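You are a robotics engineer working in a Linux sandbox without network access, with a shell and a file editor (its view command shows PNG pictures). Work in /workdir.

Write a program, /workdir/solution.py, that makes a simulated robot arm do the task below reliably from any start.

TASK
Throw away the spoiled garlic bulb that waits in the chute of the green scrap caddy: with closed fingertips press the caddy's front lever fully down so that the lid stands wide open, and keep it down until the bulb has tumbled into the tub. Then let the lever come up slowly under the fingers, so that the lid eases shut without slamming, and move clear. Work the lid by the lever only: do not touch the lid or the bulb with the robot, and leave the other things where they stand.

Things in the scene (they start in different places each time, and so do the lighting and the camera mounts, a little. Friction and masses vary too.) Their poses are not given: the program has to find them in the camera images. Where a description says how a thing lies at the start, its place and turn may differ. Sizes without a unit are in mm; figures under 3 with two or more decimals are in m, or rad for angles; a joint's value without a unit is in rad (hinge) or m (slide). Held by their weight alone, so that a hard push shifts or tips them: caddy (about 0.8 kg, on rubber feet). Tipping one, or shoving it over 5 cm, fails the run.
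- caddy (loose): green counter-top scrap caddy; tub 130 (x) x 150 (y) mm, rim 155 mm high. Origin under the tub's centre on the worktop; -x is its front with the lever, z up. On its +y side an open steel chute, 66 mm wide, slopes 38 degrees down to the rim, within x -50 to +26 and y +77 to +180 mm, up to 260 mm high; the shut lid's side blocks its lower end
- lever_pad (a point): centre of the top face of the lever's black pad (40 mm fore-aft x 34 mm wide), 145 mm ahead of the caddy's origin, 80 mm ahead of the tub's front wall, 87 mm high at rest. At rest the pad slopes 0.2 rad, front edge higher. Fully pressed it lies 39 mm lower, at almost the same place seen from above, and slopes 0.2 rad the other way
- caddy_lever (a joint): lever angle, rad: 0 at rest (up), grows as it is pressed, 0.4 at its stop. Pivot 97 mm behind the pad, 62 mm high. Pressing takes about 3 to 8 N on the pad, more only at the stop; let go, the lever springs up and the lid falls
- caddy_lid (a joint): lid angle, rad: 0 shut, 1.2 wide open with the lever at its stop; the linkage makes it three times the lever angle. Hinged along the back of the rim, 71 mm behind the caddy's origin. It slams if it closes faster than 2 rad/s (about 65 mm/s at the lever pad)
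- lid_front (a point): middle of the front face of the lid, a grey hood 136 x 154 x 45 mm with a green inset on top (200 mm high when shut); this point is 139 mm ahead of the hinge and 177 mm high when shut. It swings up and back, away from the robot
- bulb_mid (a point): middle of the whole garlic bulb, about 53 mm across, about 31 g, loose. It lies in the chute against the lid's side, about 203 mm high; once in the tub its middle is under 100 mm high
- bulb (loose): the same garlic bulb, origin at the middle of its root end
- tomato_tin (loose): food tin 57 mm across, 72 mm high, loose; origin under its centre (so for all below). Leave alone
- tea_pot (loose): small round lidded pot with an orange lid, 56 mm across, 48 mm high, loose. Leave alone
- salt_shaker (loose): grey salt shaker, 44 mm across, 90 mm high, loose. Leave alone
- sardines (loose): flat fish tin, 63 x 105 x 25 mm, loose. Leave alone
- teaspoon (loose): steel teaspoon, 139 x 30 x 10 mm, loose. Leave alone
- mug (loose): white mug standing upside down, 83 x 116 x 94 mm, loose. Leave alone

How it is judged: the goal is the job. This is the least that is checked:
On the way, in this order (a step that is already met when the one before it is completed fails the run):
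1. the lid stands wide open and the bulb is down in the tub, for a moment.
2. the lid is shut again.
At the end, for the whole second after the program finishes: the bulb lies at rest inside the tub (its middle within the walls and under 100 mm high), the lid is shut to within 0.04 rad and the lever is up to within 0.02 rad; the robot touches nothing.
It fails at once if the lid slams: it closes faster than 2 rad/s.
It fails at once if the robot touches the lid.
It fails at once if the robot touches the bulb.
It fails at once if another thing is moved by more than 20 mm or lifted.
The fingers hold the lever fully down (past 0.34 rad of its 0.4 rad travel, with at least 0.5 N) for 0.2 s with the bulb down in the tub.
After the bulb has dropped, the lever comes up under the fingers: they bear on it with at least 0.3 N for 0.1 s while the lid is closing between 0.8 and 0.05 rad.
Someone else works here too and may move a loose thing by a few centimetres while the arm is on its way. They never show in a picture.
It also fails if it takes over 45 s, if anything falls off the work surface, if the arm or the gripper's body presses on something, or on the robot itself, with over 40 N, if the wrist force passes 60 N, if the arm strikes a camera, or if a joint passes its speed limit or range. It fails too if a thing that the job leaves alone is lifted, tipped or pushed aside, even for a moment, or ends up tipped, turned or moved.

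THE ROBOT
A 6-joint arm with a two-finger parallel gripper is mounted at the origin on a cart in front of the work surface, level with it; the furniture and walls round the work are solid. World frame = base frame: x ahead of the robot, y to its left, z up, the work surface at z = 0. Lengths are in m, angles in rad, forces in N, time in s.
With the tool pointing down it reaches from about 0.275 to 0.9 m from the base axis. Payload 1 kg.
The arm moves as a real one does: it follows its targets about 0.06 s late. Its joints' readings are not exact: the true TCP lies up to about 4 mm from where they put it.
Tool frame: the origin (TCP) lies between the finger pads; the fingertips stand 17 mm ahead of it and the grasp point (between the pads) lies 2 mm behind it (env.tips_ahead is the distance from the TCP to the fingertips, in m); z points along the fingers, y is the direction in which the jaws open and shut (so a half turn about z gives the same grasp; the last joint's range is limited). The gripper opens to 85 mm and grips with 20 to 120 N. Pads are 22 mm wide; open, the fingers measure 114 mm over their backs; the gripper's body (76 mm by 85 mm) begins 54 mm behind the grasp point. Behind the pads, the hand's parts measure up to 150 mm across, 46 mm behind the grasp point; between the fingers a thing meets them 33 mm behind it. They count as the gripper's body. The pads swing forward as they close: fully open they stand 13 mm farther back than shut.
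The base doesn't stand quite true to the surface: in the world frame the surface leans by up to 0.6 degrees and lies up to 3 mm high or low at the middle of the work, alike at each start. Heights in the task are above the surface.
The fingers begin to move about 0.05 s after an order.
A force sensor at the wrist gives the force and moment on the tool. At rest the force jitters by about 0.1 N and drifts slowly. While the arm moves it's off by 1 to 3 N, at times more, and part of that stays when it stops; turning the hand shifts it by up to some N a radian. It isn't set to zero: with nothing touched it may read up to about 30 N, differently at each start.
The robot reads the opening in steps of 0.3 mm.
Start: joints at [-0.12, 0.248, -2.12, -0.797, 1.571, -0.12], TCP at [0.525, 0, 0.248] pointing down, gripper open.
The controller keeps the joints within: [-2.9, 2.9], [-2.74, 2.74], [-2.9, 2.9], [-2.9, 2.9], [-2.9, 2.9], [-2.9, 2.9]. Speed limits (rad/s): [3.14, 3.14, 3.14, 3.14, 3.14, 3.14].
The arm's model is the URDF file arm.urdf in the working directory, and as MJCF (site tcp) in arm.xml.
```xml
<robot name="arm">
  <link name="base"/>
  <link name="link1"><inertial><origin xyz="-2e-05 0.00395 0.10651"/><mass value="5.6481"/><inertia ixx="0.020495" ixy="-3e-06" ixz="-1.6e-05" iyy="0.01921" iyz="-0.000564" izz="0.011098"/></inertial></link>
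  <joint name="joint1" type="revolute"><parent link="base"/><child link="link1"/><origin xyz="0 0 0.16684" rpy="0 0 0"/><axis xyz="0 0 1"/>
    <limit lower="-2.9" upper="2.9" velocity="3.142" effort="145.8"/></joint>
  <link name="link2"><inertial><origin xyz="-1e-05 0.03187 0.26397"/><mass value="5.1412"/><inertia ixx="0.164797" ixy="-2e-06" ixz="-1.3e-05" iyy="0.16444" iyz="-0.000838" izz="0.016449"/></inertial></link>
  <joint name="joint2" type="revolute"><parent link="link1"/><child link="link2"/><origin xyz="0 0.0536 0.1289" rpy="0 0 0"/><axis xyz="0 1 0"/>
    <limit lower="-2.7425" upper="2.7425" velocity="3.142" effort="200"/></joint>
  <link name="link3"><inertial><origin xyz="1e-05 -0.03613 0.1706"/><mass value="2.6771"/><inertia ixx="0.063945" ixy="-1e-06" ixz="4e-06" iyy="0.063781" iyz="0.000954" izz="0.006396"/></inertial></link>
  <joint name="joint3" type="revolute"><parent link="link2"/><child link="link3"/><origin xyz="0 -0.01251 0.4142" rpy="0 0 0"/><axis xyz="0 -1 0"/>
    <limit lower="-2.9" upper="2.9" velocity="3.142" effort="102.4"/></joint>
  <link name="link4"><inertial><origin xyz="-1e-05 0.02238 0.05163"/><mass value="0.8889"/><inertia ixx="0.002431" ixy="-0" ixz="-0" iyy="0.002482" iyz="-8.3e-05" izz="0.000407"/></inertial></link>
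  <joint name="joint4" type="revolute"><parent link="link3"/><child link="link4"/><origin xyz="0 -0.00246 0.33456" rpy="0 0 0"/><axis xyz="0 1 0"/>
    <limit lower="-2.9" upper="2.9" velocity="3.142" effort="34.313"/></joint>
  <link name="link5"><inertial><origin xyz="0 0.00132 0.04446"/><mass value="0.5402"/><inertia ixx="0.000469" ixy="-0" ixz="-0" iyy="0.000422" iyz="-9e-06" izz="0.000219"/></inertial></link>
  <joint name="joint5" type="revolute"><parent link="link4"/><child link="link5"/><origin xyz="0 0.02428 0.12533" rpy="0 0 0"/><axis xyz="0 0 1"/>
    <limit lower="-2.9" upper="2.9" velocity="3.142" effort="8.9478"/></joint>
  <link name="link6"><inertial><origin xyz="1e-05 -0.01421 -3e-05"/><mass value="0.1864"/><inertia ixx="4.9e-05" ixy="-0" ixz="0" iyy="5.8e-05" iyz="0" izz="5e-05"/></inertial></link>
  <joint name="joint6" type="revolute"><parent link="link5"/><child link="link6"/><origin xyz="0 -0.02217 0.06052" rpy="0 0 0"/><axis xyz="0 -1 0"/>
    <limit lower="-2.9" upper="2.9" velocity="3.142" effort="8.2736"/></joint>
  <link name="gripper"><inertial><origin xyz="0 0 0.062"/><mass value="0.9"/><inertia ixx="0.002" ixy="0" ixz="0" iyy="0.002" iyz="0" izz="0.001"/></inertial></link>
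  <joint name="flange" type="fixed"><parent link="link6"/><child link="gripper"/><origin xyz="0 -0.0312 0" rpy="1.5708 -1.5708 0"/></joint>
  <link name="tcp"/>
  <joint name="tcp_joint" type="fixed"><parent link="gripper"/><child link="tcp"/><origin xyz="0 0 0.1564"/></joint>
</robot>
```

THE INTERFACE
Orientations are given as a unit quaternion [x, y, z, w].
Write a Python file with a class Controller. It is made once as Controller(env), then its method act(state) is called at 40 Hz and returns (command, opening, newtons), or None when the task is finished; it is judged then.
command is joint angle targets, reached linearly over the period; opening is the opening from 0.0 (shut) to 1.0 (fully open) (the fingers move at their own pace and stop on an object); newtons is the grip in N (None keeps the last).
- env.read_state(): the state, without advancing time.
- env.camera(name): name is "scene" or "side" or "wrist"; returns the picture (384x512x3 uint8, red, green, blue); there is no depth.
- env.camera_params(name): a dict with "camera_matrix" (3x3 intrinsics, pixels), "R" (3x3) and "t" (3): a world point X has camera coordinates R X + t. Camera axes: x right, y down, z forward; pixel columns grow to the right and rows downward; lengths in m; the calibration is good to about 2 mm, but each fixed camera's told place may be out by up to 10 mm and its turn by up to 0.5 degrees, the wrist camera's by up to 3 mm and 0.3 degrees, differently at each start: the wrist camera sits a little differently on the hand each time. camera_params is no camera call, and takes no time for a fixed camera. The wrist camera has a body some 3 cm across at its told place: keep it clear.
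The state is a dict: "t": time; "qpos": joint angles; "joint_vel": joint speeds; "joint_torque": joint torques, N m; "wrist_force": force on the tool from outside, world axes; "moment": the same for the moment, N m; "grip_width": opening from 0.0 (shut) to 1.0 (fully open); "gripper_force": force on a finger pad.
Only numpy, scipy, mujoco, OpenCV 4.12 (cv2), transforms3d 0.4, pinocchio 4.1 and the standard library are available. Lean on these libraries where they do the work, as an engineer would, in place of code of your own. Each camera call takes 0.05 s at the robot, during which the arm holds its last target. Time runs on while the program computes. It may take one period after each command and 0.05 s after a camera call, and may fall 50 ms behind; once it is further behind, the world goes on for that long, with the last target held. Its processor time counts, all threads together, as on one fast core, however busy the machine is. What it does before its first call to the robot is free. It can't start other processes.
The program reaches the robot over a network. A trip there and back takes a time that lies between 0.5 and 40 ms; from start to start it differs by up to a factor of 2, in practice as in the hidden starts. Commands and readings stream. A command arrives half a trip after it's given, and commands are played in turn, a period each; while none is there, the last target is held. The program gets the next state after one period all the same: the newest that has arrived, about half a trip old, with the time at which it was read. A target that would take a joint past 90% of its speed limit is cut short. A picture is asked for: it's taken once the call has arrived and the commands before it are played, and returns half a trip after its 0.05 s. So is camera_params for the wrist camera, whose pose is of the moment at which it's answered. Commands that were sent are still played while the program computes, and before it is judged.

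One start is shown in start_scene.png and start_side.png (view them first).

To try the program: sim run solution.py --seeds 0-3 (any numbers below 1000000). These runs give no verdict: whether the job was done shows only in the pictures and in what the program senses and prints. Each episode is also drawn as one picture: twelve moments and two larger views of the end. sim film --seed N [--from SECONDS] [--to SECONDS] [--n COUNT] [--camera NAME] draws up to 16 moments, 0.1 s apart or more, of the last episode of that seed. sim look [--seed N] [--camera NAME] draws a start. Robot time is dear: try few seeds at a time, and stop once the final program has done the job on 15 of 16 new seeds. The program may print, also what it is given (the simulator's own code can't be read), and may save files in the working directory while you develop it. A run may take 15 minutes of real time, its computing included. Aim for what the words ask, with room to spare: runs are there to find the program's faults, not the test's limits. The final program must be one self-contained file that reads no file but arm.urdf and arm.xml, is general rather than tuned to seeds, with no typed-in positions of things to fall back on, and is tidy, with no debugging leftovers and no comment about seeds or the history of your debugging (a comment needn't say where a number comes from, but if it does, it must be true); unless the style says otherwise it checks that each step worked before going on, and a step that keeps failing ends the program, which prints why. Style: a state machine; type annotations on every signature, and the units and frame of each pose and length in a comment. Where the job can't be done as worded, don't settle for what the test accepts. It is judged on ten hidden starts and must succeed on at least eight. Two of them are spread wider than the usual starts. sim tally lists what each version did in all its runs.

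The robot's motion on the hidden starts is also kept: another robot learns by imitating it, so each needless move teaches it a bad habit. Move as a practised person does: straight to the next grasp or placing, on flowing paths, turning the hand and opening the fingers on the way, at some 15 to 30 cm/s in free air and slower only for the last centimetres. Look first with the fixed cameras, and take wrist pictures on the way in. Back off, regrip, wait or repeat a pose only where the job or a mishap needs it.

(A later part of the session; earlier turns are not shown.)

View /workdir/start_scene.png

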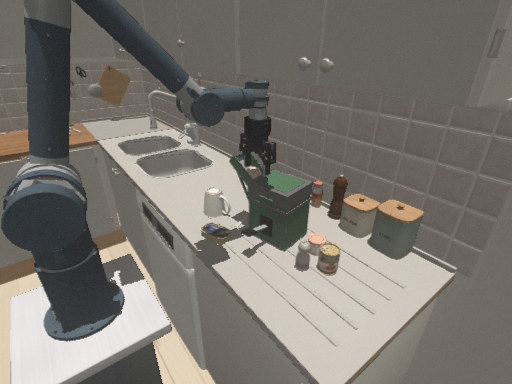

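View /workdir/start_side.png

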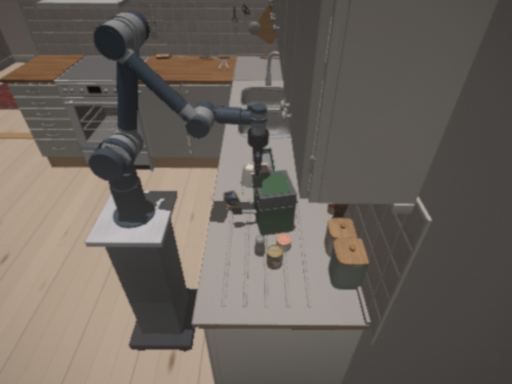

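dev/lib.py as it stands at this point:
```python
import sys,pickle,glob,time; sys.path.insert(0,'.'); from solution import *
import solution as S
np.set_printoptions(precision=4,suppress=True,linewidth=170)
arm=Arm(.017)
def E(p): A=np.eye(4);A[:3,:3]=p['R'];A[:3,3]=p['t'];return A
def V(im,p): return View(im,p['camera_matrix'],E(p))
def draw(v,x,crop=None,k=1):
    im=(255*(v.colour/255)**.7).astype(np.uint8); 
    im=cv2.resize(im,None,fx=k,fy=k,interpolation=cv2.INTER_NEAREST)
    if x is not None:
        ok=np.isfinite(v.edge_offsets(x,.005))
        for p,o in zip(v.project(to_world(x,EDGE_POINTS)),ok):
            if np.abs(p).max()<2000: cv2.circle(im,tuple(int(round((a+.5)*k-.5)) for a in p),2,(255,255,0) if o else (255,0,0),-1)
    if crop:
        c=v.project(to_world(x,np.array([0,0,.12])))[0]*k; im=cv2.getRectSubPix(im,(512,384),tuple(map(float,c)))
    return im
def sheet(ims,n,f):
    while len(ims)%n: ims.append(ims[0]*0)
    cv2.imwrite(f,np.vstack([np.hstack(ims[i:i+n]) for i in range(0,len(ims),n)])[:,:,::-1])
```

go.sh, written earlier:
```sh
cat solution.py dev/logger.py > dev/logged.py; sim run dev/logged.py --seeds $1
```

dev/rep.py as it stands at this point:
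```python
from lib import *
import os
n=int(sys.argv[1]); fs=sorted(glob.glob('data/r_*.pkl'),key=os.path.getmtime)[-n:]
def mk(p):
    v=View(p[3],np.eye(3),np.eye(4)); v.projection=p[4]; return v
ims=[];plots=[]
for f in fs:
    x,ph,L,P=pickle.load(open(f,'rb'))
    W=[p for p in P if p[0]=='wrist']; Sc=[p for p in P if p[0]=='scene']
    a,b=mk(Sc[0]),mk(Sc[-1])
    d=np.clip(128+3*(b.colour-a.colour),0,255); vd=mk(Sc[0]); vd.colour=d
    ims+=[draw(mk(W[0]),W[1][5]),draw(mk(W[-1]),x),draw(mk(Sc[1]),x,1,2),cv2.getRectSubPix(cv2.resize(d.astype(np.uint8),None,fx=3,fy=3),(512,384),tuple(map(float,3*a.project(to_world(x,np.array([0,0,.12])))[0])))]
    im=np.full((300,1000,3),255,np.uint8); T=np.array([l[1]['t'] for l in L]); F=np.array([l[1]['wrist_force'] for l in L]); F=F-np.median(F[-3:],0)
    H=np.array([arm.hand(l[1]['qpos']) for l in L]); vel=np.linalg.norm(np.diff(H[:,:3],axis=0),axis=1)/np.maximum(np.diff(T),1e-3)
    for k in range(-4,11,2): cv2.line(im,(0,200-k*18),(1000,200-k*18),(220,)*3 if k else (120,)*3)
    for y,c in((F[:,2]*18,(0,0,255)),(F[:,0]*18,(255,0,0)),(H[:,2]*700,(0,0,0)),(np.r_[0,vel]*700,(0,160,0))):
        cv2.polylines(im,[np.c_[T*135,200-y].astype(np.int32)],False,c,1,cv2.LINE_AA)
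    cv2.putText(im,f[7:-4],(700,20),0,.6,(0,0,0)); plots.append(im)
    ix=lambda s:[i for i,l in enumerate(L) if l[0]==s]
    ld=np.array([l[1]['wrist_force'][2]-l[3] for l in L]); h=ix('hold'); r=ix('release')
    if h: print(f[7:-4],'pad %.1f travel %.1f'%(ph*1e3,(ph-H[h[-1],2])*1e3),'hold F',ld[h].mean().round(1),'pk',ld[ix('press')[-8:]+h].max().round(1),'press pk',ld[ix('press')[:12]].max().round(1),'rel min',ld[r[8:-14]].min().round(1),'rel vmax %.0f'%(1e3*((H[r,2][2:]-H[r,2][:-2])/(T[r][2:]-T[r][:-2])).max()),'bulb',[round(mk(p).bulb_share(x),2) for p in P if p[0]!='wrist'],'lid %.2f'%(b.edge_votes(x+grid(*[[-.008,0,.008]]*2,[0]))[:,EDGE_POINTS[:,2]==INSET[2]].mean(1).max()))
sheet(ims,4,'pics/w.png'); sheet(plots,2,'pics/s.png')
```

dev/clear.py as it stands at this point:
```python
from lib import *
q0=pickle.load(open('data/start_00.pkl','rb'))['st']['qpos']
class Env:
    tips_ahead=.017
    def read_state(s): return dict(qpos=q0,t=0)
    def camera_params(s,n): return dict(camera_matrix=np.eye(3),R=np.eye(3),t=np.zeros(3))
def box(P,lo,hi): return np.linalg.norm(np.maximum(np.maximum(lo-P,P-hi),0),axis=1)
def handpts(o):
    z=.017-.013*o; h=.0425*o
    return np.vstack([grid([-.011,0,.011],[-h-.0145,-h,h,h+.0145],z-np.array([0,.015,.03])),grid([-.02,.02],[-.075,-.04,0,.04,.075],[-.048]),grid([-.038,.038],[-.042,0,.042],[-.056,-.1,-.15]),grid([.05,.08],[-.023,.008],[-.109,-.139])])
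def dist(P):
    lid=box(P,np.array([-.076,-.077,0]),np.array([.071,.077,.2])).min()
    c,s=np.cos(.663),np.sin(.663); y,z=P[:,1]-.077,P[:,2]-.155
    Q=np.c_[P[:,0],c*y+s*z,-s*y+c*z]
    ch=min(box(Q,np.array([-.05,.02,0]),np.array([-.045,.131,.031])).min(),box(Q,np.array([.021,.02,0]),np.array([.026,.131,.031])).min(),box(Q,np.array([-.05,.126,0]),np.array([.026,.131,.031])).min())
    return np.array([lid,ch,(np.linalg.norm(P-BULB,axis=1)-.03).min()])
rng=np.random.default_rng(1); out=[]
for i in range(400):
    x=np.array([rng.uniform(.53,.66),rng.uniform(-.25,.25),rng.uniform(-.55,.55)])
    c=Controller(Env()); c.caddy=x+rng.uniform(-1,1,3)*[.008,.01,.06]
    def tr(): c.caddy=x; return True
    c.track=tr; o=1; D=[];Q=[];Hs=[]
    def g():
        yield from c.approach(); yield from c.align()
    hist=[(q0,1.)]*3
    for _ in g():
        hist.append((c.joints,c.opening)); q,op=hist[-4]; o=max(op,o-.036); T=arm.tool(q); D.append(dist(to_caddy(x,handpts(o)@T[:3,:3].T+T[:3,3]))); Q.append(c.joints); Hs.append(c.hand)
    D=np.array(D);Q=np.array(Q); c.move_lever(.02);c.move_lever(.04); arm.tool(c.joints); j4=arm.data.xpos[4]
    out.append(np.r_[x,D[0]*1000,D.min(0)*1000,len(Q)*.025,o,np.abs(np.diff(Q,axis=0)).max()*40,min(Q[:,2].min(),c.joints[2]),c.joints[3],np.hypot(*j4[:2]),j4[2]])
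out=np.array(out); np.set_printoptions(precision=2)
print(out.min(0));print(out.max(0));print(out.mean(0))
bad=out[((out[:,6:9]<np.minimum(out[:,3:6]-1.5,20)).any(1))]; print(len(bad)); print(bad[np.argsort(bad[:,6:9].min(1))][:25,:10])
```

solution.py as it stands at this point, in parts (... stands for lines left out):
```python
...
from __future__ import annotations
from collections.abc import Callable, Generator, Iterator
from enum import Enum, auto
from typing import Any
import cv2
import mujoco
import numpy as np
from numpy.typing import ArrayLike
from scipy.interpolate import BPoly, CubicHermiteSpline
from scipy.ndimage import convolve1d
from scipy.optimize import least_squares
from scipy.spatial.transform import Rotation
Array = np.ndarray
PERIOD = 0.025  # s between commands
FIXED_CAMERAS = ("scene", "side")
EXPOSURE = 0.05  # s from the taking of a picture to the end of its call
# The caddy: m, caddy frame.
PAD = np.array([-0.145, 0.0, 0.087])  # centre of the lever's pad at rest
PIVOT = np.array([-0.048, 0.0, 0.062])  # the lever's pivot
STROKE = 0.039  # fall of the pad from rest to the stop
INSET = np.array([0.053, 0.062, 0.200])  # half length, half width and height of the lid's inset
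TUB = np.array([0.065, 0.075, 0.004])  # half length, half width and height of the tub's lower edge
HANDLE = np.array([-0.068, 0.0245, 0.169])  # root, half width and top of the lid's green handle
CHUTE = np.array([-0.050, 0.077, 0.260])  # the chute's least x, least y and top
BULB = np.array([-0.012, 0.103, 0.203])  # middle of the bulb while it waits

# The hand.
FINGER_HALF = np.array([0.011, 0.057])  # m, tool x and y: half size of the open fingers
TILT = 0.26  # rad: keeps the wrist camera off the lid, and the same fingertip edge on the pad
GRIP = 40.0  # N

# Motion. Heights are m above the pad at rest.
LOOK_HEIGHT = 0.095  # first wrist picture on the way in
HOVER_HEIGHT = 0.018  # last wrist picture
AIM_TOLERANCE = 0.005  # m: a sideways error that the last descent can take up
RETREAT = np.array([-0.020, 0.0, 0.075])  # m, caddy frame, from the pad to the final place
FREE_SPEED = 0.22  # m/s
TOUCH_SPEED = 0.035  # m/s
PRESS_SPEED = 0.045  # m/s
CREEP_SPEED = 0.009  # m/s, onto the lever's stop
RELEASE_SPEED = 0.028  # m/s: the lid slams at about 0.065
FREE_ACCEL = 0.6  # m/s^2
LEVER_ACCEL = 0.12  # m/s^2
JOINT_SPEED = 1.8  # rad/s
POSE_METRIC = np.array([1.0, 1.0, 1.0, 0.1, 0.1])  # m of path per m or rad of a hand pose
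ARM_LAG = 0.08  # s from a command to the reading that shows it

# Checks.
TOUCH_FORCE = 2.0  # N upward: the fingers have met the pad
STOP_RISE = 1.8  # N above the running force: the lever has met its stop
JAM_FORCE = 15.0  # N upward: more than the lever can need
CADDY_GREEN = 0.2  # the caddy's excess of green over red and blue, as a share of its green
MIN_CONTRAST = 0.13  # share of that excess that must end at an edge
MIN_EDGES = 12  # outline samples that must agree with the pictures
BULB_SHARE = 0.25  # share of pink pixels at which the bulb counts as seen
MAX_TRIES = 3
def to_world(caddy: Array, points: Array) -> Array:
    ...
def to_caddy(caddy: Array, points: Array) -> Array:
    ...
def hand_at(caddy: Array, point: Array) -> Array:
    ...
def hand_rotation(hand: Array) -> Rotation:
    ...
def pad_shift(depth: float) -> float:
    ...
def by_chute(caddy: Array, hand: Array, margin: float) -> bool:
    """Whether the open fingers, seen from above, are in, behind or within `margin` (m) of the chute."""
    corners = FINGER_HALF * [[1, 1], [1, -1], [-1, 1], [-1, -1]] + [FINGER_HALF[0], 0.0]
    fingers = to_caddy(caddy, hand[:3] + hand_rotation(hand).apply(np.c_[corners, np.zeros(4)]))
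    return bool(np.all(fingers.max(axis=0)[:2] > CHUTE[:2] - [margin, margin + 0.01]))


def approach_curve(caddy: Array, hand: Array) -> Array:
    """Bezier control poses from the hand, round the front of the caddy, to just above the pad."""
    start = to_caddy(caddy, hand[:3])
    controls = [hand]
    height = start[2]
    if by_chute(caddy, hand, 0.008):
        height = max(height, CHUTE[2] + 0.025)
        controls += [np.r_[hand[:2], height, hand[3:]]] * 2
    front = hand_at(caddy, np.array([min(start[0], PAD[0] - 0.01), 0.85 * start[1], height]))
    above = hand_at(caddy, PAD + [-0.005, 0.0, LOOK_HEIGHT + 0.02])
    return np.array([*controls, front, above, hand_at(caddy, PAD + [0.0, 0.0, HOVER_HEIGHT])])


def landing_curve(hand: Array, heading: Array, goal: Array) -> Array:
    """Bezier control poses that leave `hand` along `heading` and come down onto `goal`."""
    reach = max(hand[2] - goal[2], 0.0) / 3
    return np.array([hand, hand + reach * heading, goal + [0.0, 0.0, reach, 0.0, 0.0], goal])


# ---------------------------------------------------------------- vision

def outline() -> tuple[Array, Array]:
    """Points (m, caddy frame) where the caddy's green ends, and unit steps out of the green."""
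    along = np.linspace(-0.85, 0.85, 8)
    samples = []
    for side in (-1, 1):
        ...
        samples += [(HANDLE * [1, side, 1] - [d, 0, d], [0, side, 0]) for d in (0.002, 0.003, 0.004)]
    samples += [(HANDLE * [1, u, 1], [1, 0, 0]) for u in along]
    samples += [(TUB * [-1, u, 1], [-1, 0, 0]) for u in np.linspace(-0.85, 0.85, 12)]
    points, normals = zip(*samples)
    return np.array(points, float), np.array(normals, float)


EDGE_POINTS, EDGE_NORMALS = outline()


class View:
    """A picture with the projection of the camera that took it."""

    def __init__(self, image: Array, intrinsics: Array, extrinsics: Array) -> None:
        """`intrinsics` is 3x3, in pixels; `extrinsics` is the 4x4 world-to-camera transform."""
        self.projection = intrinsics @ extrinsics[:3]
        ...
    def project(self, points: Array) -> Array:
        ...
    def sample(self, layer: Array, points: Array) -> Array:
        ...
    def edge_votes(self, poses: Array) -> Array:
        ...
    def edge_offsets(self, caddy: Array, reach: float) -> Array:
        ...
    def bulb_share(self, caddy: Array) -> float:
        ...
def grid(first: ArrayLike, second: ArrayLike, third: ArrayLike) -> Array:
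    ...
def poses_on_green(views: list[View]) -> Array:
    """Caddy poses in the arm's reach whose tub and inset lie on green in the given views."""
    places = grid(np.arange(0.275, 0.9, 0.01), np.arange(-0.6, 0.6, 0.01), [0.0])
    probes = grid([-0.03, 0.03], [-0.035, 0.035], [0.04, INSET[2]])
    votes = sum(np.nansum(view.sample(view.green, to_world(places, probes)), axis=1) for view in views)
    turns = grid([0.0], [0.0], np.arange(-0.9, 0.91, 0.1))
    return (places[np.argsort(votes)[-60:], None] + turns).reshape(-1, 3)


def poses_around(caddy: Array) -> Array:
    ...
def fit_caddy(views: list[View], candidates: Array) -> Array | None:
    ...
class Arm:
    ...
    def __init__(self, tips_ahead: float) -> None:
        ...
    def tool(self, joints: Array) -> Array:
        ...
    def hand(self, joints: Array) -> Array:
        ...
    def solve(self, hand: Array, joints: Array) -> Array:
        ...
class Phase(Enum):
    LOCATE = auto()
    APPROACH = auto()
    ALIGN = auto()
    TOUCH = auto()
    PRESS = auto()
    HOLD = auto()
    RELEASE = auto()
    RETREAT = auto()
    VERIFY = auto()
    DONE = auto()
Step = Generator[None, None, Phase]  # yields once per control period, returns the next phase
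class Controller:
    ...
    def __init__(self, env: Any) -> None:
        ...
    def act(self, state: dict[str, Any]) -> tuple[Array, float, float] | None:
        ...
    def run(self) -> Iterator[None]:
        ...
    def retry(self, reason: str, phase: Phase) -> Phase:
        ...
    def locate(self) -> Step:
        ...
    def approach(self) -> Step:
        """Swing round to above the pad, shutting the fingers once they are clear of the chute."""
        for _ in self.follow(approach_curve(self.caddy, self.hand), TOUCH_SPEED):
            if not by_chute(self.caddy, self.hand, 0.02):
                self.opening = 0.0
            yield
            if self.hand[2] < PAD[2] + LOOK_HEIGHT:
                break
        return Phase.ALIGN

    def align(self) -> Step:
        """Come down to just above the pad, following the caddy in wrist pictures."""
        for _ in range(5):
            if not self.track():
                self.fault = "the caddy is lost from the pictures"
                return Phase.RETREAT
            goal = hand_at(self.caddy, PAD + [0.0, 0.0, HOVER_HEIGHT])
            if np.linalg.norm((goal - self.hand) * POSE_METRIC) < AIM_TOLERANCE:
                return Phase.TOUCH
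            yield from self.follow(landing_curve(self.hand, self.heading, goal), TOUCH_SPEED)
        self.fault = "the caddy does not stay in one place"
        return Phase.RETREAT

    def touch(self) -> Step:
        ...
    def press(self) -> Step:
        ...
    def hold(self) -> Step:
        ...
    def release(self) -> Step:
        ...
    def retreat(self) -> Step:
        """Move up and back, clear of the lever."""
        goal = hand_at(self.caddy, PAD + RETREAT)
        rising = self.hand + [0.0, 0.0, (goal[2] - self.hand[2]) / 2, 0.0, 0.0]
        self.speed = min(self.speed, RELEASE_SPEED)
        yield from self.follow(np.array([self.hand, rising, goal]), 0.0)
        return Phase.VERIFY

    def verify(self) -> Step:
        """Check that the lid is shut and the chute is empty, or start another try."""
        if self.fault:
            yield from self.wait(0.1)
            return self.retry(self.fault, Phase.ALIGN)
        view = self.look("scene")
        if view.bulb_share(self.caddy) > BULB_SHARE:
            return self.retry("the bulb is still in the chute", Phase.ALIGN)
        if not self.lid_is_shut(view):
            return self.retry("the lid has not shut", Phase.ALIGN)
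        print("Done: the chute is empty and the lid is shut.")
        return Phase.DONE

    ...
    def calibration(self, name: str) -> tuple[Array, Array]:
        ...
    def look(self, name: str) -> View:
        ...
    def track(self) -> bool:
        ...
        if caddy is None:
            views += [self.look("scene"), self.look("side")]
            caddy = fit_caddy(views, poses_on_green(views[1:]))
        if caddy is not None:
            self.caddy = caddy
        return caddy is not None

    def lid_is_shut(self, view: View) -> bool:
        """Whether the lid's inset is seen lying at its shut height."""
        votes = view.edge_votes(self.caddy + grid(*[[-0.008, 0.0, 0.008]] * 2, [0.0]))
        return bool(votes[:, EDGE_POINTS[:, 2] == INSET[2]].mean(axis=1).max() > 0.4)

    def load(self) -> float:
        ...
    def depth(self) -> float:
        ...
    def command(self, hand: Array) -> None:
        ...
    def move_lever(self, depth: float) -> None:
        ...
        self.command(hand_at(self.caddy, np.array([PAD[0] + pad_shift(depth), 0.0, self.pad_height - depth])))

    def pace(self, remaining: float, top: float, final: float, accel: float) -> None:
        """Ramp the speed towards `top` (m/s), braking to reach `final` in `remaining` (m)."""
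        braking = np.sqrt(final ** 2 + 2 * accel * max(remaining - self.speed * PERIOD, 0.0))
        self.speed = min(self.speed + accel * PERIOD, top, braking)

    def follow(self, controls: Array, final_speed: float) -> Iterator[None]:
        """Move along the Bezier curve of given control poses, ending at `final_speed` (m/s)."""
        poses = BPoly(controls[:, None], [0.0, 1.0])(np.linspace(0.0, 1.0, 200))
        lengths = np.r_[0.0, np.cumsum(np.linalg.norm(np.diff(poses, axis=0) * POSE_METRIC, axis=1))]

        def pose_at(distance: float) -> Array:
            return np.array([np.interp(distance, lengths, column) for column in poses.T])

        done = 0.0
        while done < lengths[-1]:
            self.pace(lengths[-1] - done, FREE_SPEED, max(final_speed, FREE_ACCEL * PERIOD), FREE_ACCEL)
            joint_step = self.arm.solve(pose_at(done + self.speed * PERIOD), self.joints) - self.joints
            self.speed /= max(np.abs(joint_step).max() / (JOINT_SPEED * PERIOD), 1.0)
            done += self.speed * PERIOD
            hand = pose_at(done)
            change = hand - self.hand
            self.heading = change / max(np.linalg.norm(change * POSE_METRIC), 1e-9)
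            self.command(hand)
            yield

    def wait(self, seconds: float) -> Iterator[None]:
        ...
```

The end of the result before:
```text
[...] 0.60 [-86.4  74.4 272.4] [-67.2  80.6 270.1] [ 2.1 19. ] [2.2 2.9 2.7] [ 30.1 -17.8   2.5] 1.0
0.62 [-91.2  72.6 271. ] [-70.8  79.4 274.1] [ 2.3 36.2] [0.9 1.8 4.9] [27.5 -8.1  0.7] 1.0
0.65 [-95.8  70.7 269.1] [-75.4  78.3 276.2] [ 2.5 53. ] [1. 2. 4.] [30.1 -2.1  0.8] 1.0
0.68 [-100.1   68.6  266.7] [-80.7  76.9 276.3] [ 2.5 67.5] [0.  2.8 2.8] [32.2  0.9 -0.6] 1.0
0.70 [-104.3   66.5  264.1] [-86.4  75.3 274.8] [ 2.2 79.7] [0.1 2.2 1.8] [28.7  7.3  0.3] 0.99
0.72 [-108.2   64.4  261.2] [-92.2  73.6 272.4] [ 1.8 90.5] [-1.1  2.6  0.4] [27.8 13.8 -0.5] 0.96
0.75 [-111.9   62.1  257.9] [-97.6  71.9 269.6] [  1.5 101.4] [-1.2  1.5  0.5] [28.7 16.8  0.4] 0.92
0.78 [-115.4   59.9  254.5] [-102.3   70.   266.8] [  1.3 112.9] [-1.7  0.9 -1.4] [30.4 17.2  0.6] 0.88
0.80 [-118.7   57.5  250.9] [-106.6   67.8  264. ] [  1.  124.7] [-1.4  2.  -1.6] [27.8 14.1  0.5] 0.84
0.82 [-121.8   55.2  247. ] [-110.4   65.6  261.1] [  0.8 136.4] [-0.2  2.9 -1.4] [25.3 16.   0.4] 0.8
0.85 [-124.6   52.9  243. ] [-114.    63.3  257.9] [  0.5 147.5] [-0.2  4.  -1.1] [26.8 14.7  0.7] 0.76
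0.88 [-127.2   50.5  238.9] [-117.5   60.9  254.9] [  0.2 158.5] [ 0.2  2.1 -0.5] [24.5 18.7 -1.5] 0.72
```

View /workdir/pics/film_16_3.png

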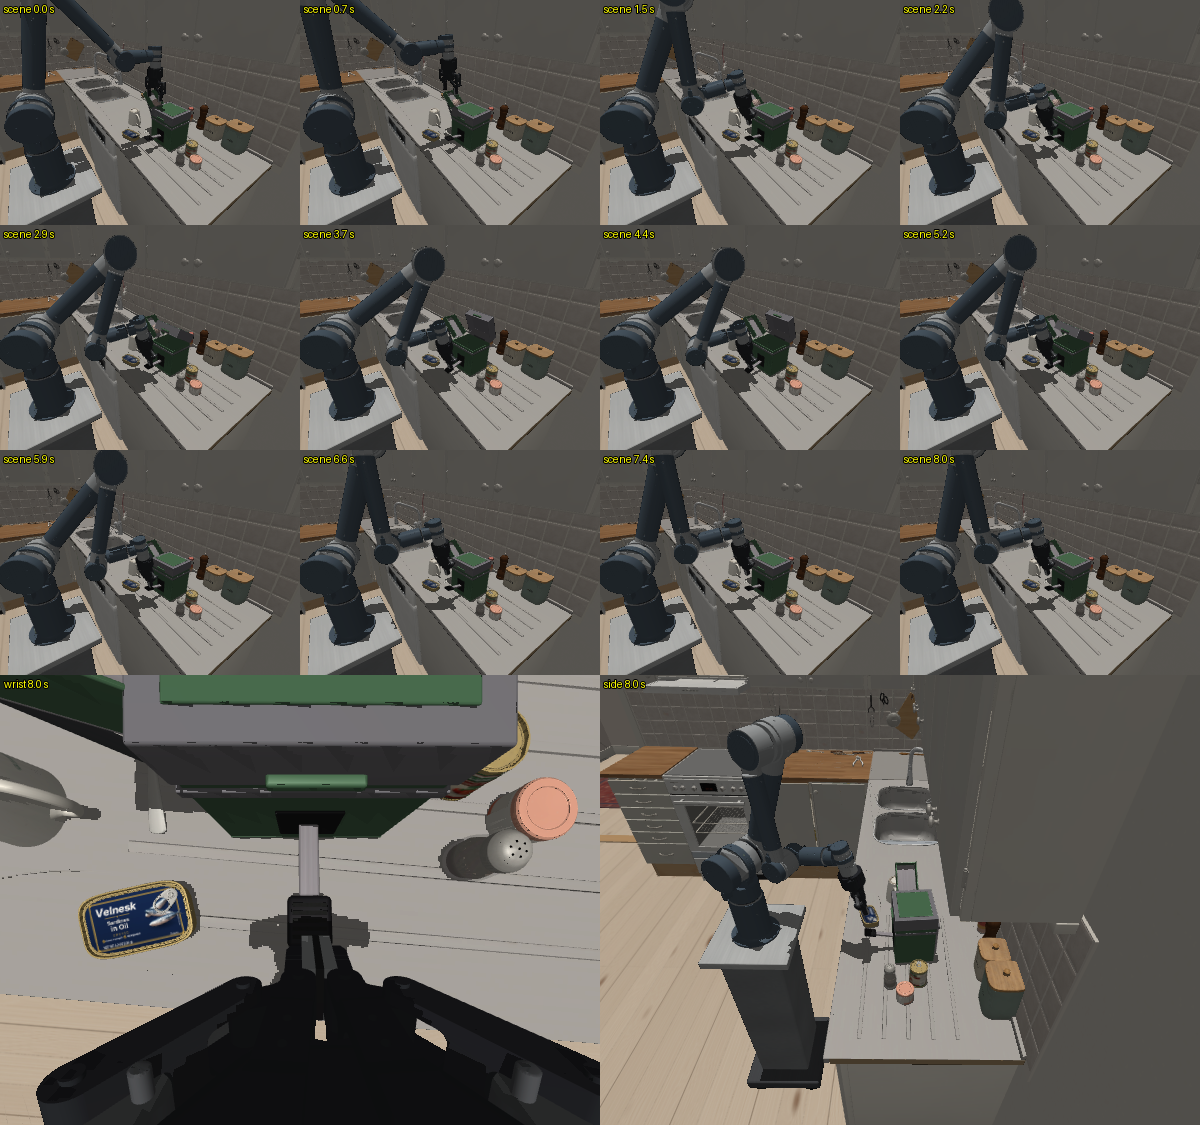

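```bash
cd /workdir; python - <<'E'
s=open('solution.py').read()
def rep(a,b):
    global s
    assert s.count(a)==1,(a,s.count(a)); s=s.replace(a,b)
a=s.index('def approach_curve'); b=s.index('# ---------------------------------------------------------------- vision')
s=s[:a]+'''def bezier(controls: list[Array]) -> Array:
    """Closely spaced hand poses along the Bezier curve of given control poses."""
    return BPoly(np.array(controls)[:, None], [0.0, 1.0])(np.linspace(0.0, 1.0, 200))


def approach_path(caddy: Array, departure: list[Array]) -> Array:
    """Hand poses that leave along the `departure` poses and come round the caddy's front to the pad."""
    x, y, z = to_caddy(caddy, departure[-1][:3])
    front = hand_at(caddy, np.array([min(x, PAD[0] - 0.01), 0.85 * y, z]))
    above = hand_at(caddy, PAD + [-0.005, 0.0, 2 * LOOK_HEIGHT])
    return bezier([*departure, front, above, hand_at(caddy, PAD + [0.0, 0.0, HOVER_HEIGHT])])


def landing_path(hand: Array, heading: Array, goal: Array) -> Array:
    """Hand poses that leave `hand` along `heading` and come down onto `goal`."""
    reach = max(hand[2] - goal[2], 0.0) / 3
    return bezier([hand, hand + reach * heading, goal + [0.0, 0.0, reach, 0.0, 0.0], goal])


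'''+s[b:]
rep('''        for _ in self.follow(approach_curve(self.caddy, self.hand), TOUCH_SPEED):
            if not by_chute(self.caddy, self.hand, 0.02):
                self.opening = 0.0
            yield
            if self.hand[2] < PAD[2] + LOOK_HEIGHT:
                break
''','''        departure = [self.hand]
        if by_chute(self.caddy, self.hand, 0.008):
            # A finger may be resting on the chute. One joint alone lifts it off without dragging.
            departure += [self.arm.hand(self.joints + SHOULDER_LIFT)] * 2
        path = approach_path(self.caddy, departure)
        for _ in self.follow(path[path[:, 2] > PAD[2] + LOOK_HEIGHT], FREE_SPEED, LOOK_SPEED):
            if not by_chute(self.caddy, self.hand, 0.02):
                self.opening = 0.0
            yield
''')
rep("yield from self.follow(landing_curve(self.hand, self.heading, goal), TOUCH_SPEED)","self.speed /= 2  # the arm has slowed during the picture\n            yield from self.follow(landing_path(self.hand, self.heading, goal), LOOK_SPEED, TOUCH_SPEED)")
rep("self.follow(np.array([self.hand, rising, goal]), 0.0)","self.follow(bezier([self.hand, rising, goal]), FREE_SPEED, 0.0)")
rep('''    def follow(self, controls: Array, final_speed: float) -> Iterator[None]:
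        """Move along the Bezier curve of given control poses, ending at `final_speed` (m/s)."""
        poses = BPoly(controls[:, None], [0.0, 1.0])(np.linspace(0.0, 1.0, 200))
''','''    def follow(self, poses: Array, top_speed: float, final_speed: float) -> Iterator[None]:
        """Move through closely spaced hand poses at up to `top_speed`, ending at `final_speed` (m/s)."""
''')
rep("self.pace(lengths[-1] - done, FREE_SPEED,","self.pace(lengths[-1] - done, top_speed,")
rep("LOOK_HEIGHT = 0.095","LOOK_HEIGHT = 0.060")
rep("TOUCH_SPEED = 0.035","LOOK_SPEED = 0.11  # m/s, from the first wrist picture on\nTOUCH_SPEED = 0.035")
rep("RETREAT = np","SHOULDER_LIFT = np.array([0.0, -0.115, 0.0, 0.0, 0.0, 0.0])  # rad: raises the fingers over the chute\nRETREAT = np")
rep("CHUTE = np.array([-0.050, 0.077, 0.260])  # the chute's least x, least y and top","CHUTE = np.array([-0.050, 0.077])  # the chute's least x and least y")
rep("CHUTE[:2] -","CHUTE -")
rep("ARM_LAG = 0.08","ARM_LAG = 0.1")
a=s.index('        """Check that the lid is shut and the chute'); b=s.index('        print("Done')
s=s[:a]+'''        """Check that the lid is shut again, or start another try."""
        if self.fault:
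            return self.retry(self.fault, Phase.ALIGN)
        offsets = self.look("wrist").edge_offsets(self.caddy, 0.007)
        if np.isfinite(offsets[EDGE_ON_LID]).sum() < MIN_EDGES:
            return self.retry("the lid has not shut", Phase.ALIGN)
'''+s[b:]
a=s.index('    def lid_is_shut'); b=s.index('    def load(')
s=s[:a]+s[b:]
rep("EDGE_POINTS, EDGE_NORMALS = outline()\n","EDGE_POINTS, EDGE_NORMALS = outline()\nEDGE_ON_LID = EDGE_POINTS[:, 2] > HANDLE[2] - 0.01\n")
rep("probes = grid(","probes = grid(")
open('solution.py','w').write(s)
r=open('dev/rep.py').read()
r=r.replace("'lid %.2f'%(b.edge_votes(x+grid(*[[-.008,0,.008]]*2,[0]))[:,EDGE_POINTS[:,2]==INSET[2]].mean(1).max())","'lid',np.isfinite(mk(W[-1]).edge_offsets(x,.007)[EDGE_ON_LID]).sum(),'moved',((fit_caddy([mk(W[-1])],poses_around(x))-x)*1e3).round(1)")
r=r.replace("draw(mk(W[-1]),x),","draw(mk(W[-2]),x),").replace("cv2.getRectSubPix(cv2.resize(d.astype(np.uint8),None,fx=3,fy=3),(512,384),tuple(map(float,3*a.project(to_world(x,np.array([0,0,.12])))[0])))","draw(mk(W[-1]),x)")
open('dev/rep.py','w').write(r)
E
python dev/clear.py && sh dev/go.sh 3,9,5,7,10,11 && python dev/rep.py 6
```

View /workdir/pics/s.png

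View /workdir/pics/w.png

```text
[ 0.53 -0.25 -0.55 40.09  0.    7.48 22.52  0.    7.48  1.23  0.    0.64 -2.8  -2.54  0.16  0.22]
[  0.66   0.25   0.55 145.2  271.72 271.55  40.58  73.83  91.74   2.65   0.     1.8   -2.28  -1.47   0.38   0.26]
[ 0.59 -0.   -0.01 59.38 91.14 99.93 38.02 50.18 65.61  1.72  0.    1.3  -2.51 -2.03  0.25  0.23]
4
[[ 0.55 -0.23 -0.07 98.01  1.68 46.84 40.47  0.   46.84  2.23]
 [ 0.54 -0.23  0.47 88.24 24.59 66.03 35.33 12.08 50.68  2.53]
 [ 0.54 -0.15  0.54 40.32 19.08 19.02 31.2  12.45 19.02  2.27]
 [ 0.55 -0.24  0.52 96.22 30.25 76.24 40.52 16.02 52.95  2.65]]
seed 3: stopped at 6.94 s: the program stopped with an error, or used up its computing time (6.94 s)
  peaks (forces smoothed over 0.04 s; joint_speed as a share of its limit): {'wrist_N': 8.65, 'joint_speed': 0.41}
  printed:
    Traceback (most recent call last):
      File "/workdir/dev/logged.py", line 557, in act
        r=super().act(st); s.L.append((s.ph,st,s.hand.copy(),s.free_force))
      File "/workdir/dev/logged.py", line 318, in act
        next(self.machine)
        ~~~~^^^^^^^^^^^^^^
      File "/workdir/dev/logged.py", line 330, in run
        phase = yield from steps[phase]()
                ^^^^^^^^^^^^^^^^^^^^^^^^^
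    TypeError: 'Phase' object is not iterable
    Done: the chute is empty and the lid is shut.
seed 9: stopped at 7.18 s: the program stopped with an error, or used up its computing time (7.18 s)
  peaks (forces smoothed over 0.04 s; joint_speed as a share of its limit): {'wrist_N': 7.35, 'joint_speed': 0.25}
  printed:
    Traceback (most recent call last):
      File "/workdir/dev/logged.py", line 557, in act
        r=super().act(st); s.L.append((s.ph,st,s.hand.copy(),s.free_force))
      File "/workdir/dev/logged.py", line 318, in act
        next(self.machine)
        ~~~~^^^^^^^^^^^^^^
      File "/workdir/dev/logged.py", line 330, in run
        phase = yield from steps[phase]()
                ^^^^^^^^^^^^^^^^^^^^^^^^^
    TypeError: 'Phase' object is not iterable
    Done: the chute is empty and the lid is shut.
seed 5: stopped at 6.52 s: the program stopped with an error, or used up its computing time (6.52 s)
  peaks (forces smoothed over 0.04 s; joint_speed as a share of its limit): {'wrist_N': 8.32, 'joint_speed': 0.42}
  printed:
    Traceback (most recent call last):
      File "/workdir/dev/logged.py", line 557, in act
        r=super().act(st); s.L.append((s.ph,st,s.hand.copy(),s.free_force))
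      File "/workdir/dev/logged.py", line 318, in act
        next(self.machine)
        ~~~~^^^^^^^^^^^^^^
      File "/workdir/dev/logged.py", line 330, in run
        phase = yield from steps[phase]()
                ^^^^^^^^^^^^^^^^^^^^^^^^^
    TypeError: 'Phase' object is not iterable
    Done: the chute is empty and the lid is shut.
seed 7: stopped at 6.91 s: the program stopped with an error, or used up its computing time (6.91 s)
  peaks (forces smoothed over 0.04 s; joint_speed as a share of its limit): {'wrist_N': 8.07, 'joint_speed': 0.27}
  printed:
    Traceback (most recent call last):
      File "/workdir/dev/logged.py", line 557, in act
        r=super().act(st); s.L.append((s.ph,st,s.hand.copy(),s.free_force))
      File "/workdir/dev/logged.py", line 318, in act
        next(self.machine)
        ~~~~^^^^^^^^^^^^^^
      File "/workdir/dev/logged.py", line 330, in run
        phase = yield from steps[phase]()
                ^^^^^^^^^^^^^^^^^^^^^^^^^
    TypeError: 'Phase' object is not iterable
    Done: the chute is empty and the lid is shut.
seed 10: stopped at 6.82 s: the program stopped with an error, or used up its computing time (6.82 s)
  peaks (forces smoothed over 0.04 s; joint_speed as a share of its limit): {'wrist_N': 7.8, 'joint_speed': 0.42}
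  printed:
    Traceback (most recent call last):
      File "/workdir/dev/logged.py", line 557, in act
        r=super().act(st); s.L.append((s.ph,st,s.hand.copy(),s.free_force))
      File "/workdir/dev/logged.py", line 318, in act
        next(self.machine)
        ~~~~^^^^^^^^^^^^^^
      File "/workdir/dev/logged.py", line 330, in run
        phase = yield from steps[phase]()
                ^^^^^^^^^^^^^^^^^^^^^^^^^
    TypeError: 'Phase' object is not iterable
    Done: the chute is empty and the lid is shut.
seed 11: stopped at 6.92 s: the program stopped with an error, or used up its computing time (6.92 s)
  peaks (forces smoothed over 0.04 s; joint_speed as a share of its limit): {'wrist_N': 7.72, 'joint_speed': 0.44}
  printed:
    Traceback (most recent call last):
      File "/workdir/dev/logged.py", line 557, in act
        r=super().act(st); s.L.append((s.ph,st,s.hand.copy(),s.free_force))
      File "/workdir/dev/logged.py", line 318, in act
        next(self.machine)
        ~~~~^^^^^^^^^^^^^^
      File "/workdir/dev/logged.py", line 330, in run
        phase = yield from steps[phase]()
                ^^^^^^^^^^^^^^^^^^^^^^^^^
    TypeError: 'Phase' object is not iterable
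    Done: the chute is empty and the lid is shut.
seed 3 drawn, picture: /workdir/pics/film_22_3.png
seed 5 drawn, picture: /workdir/pics/film_22_5.png
seed 7 drawn, picture: /workdir/pics/film_22_7.png
seed 9 drawn, picture: /workdir/pics/film_22_9.png
seed 10 drawn, picture: /workdir/pics/film_22_10.png
seed 11 drawn, picture: /workdir/pics/film_22_11.png
6 run
0.624_-0.095 pad 86.6 travel 39.5 hold F 5.3 pk 5.5 press pk 7.2 rel min 0.2 rel vmax 38 bulb [0.7, 0.92, 0.0, 0.0, 0.0] lid 14 moved [ 0.1 -0.  -3. ]
0.574_-0.076 pad 86.0 travel 38.6 hold F 5.8 pk 6.0 press pk 7.2 rel min 0.9 rel vmax 37 bulb [0.73, 0.91, 0.0, 0.0, 0.0] lid 14 moved [ 0.1 -0.  -0.2]
0.582_-0.167 pad 85.5 travel 39.1 hold F 5.1 pk 5.3 press pk 7.4 rel min 1.2 rel vmax 39 bulb [0.72, 0.86, 0.0, 0.0, 0.0] lid 14 moved [ 0.  -0.   0.2]
```

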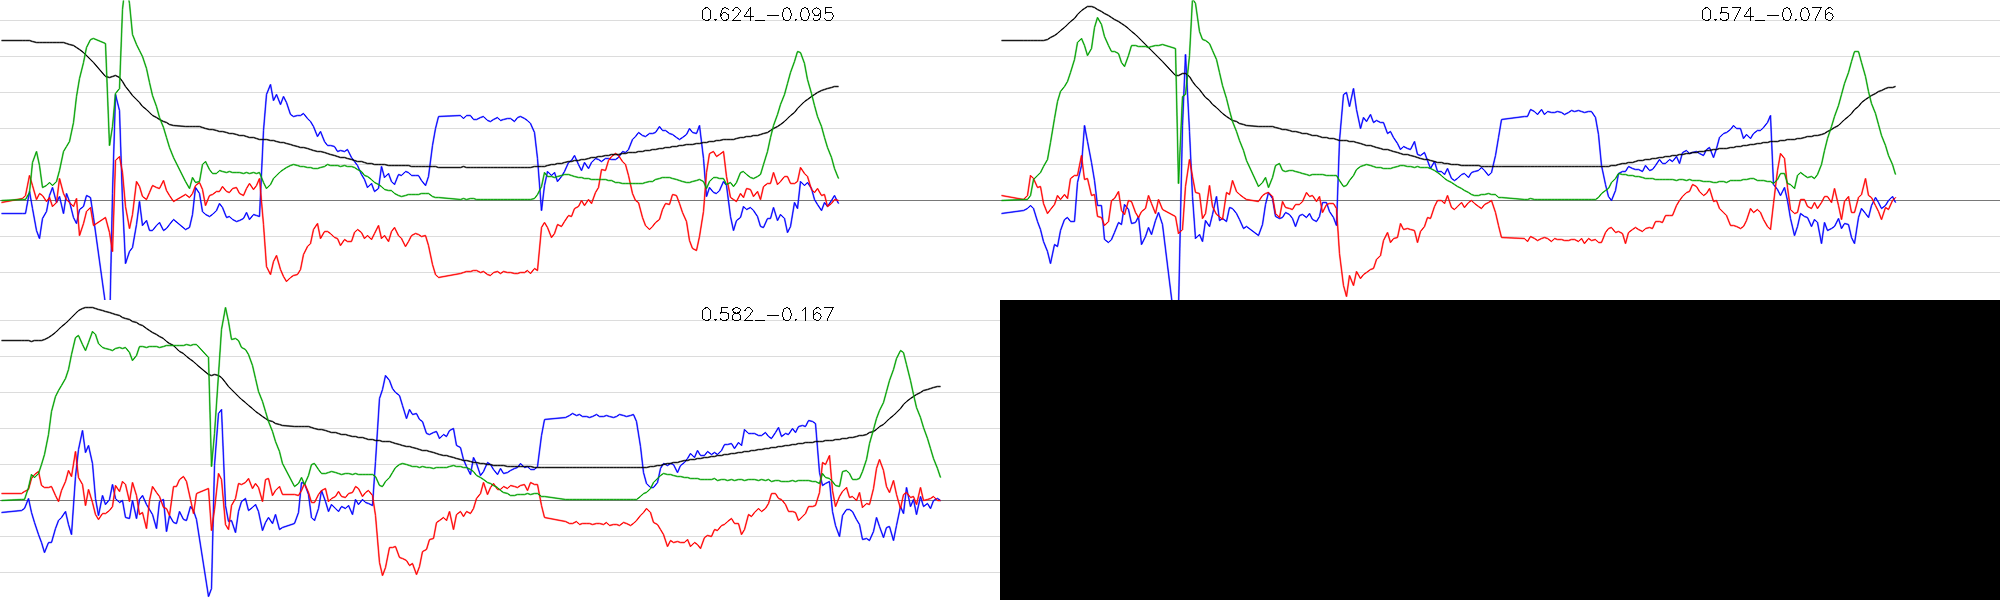

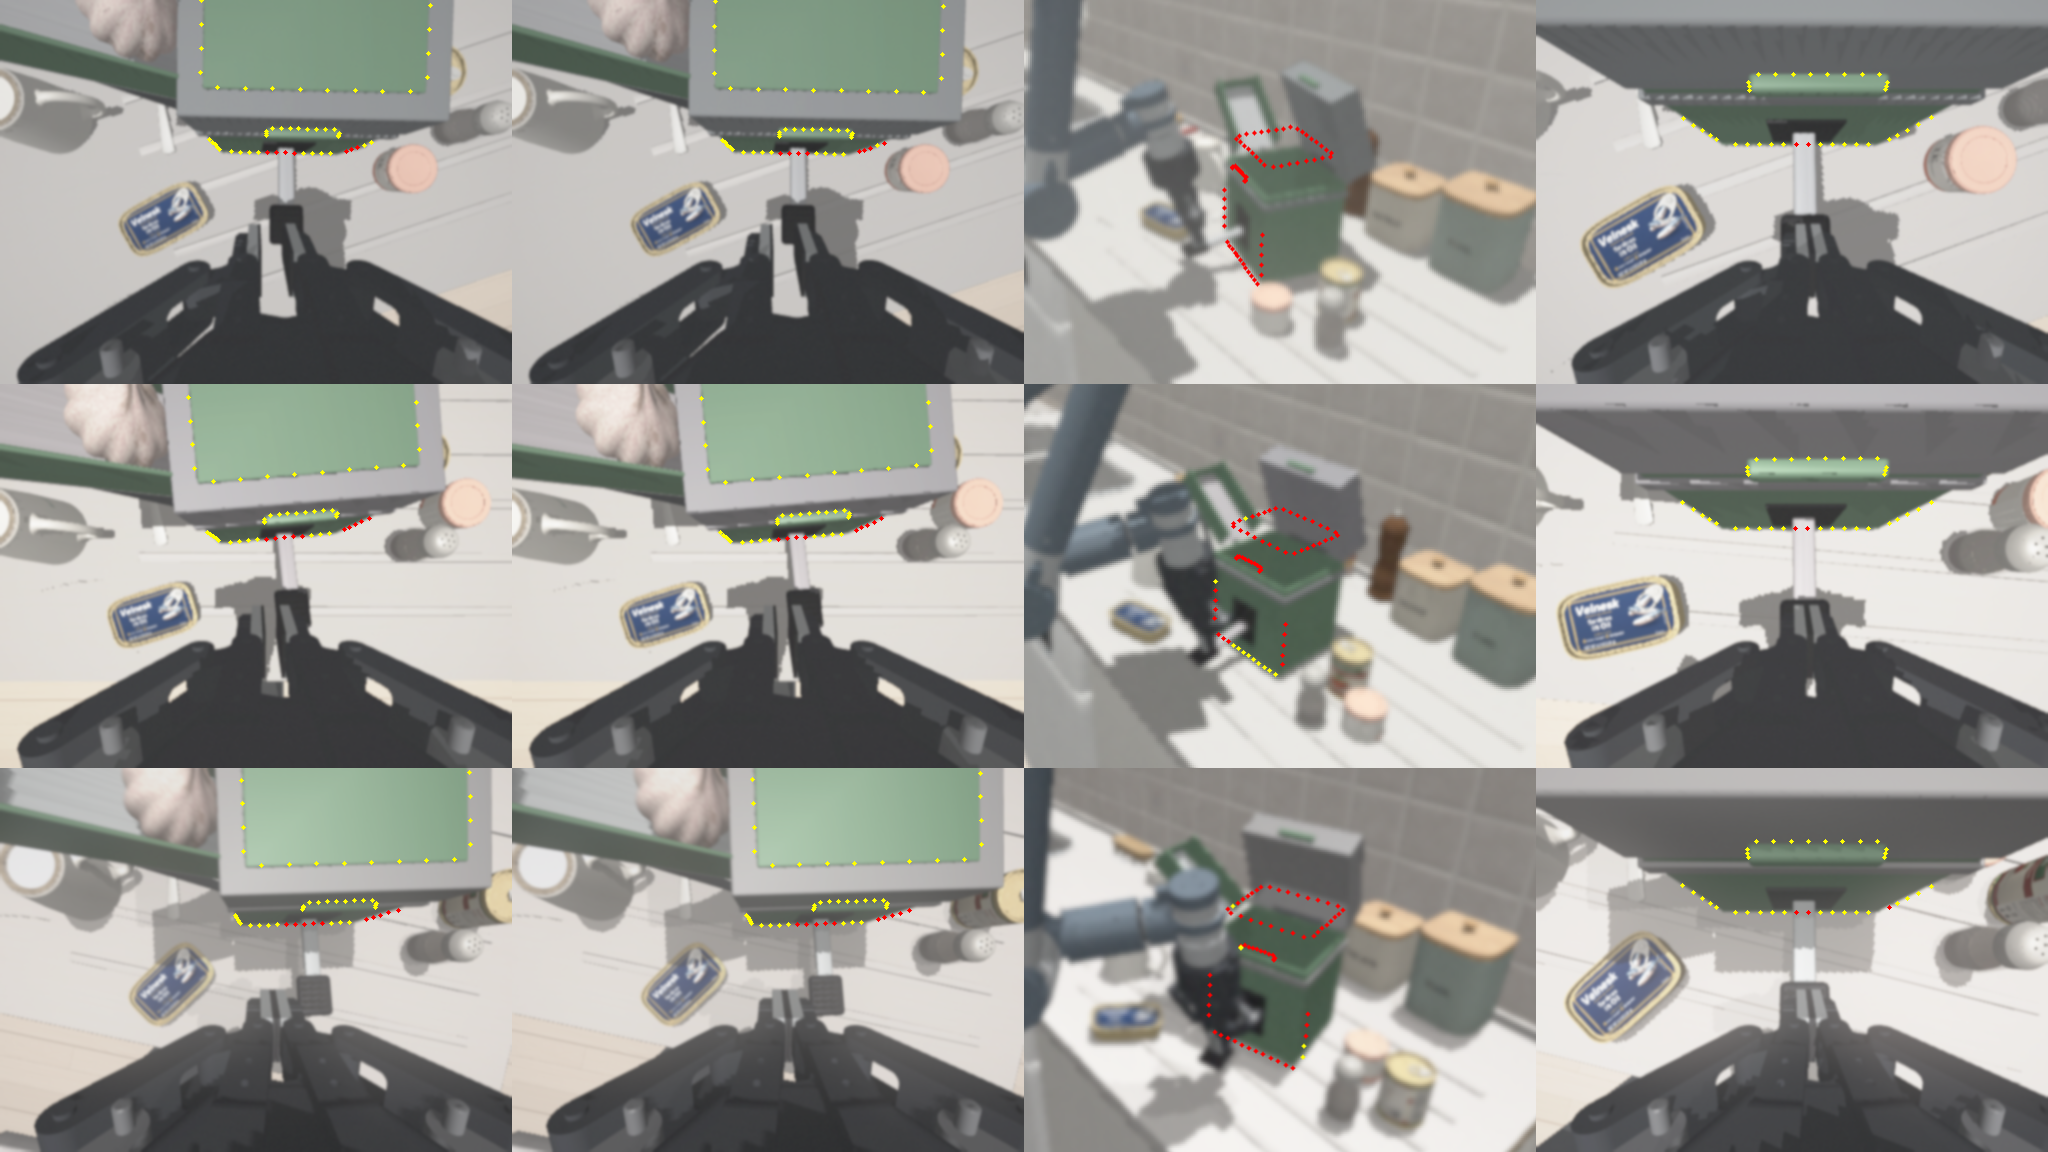

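```bash
cd /workdir; python - <<'E'
s=open('solution.py').read()
s=s.replace('''or start another try."""
        if self.fault:''','''or start another try."""
        yield from self.wait(ARM_LAG)
        if self.fault:''')
open('solution.py','w').write(s)
E
cat > dev/mock.py <<'E'
from lib import *
q0=pickle.load(open('data/start_00.pkl','rb'))['st']['qpos']
def run(mode):
    true=np.array([.59,.1,.2]); est=true.copy()
    class Env:
        tips_ahead=.017
        def read_state(s): return st
        def camera_params(s,n): return dict(camera_matrix=np.eye(3),R=np.eye(3),t=np.zeros(3))
    class FV:
        def bulb_share(s,c): return float(mode=='stuck')
        def edge_offsets(s,c,r): return np.full(len(EDGE_POINTS),np.nan if mode=='lid' else 0.)
    st=dict(qpos=q0,t=0,wrist_force=np.zeros(3),grip_width=1.)
    c=Controller(Env()); c.look=lambda n:FV(); calls=[0]
    def fit(v,cand):
        calls[0]+=1
        if mode=='blind' or (mode=='lost' and calls[0]>1): return None
        if mode=='moved' and calls[0]==3: true[:]+=[.03,-.03,.15]
        return true.copy()
    S.fit_caddy=fit; S.poses_on_green=lambda v:None
    hist=[q0]*3; zmin=1; vq=0
    while True:
        r=c.act(st)
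        if r is None: break
        vq=max(vq,np.abs(r[0]-hist[-1]).max()*40); hist.append(r[0]); q=hist[-3]; z=arm.hand(q)[2]; d=.086-z; zmin=min(z,zmin)
        f=0 if d<0 or mode=='nopad' else 6-100*d+(0 if mode=='nostop' else max(d-(.02 if mode=='jam' else .039),0)*4000)
        st=dict(qpos=q,t=st['t']+.025,wrist_force=np.array([0,0,f+11.]),grip_width=max(r[1],st['grip_width']-.036))
    print('==',mode,'t %.1f zmin %.4f vq %.2f'%(st['t'],zmin,vq),to_caddy(true,c.hand[:3]))
for m in 'ok moved nopad nostop jam stuck lid blind lost'.split(): run(m)
E
python dev/mock.py
```

```text
Done: the chute is empty and the lid is shut.
== ok t 6.2 zmin 0.0460 vq 1.70 [-0.165  0.     0.162]
Done: the chute is empty and the lid is shut.
== moved t 6.9 zmin 0.0460 vq 1.70 [-0.165  0.     0.162]
Trying again: the fingers did not meet the pad.
Trying again: the fingers did not meet the pad.
Giving up: the fingers did not meet the pad.
== nopad t 8.4 zmin 0.0717 vq 1.70 [-0.165  0.     0.162]
Trying again: the lever's stop was not felt.
Trying again: the lever's stop was not felt.
Giving up: the lever's stop was not felt.
== nostop t 18.8 zmin 0.0400 vq 1.70 [-0.165  0.     0.162]
Trying again: the lever is blocked.
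Trying again: the lever is blocked.
Giving up: the lever is blocked.
== jam t 12.4 zmin 0.0607 vq 1.70 [-0.165  0.     0.162]
Trying again: the bulb stays in the chute.
Trying again: the bulb stays in the chute.
Giving up: the bulb stays in the chute.
== stuck t 25.2 zmin 0.0460 vq 1.70 [-0.165  0.     0.162]
Trying again: the lid has not shut.
Trying again: the lid has not shut.
Giving up: the lid has not shut.
== lid t 17.4 zmin 0.0460 vq 1.70 [-0.165  0.     0.162]
Trying again: the caddy is not in the pictures.
Trying again: the caddy is not in the pictures.
Giving up: the caddy is not in the pictures.
== blind t 0.9 zmin 0.2275 vq 0.00 [-0.0987 -0.0814  0.2275]
Trying again: the caddy is lost from the pictures.
Trying again: the caddy is lost from the pictures.
Giving up: the caddy is lost from the pictures.
== lost t 1.6 zmin 0.1481 vq 1.70 [-0.165  0.     0.162]
```

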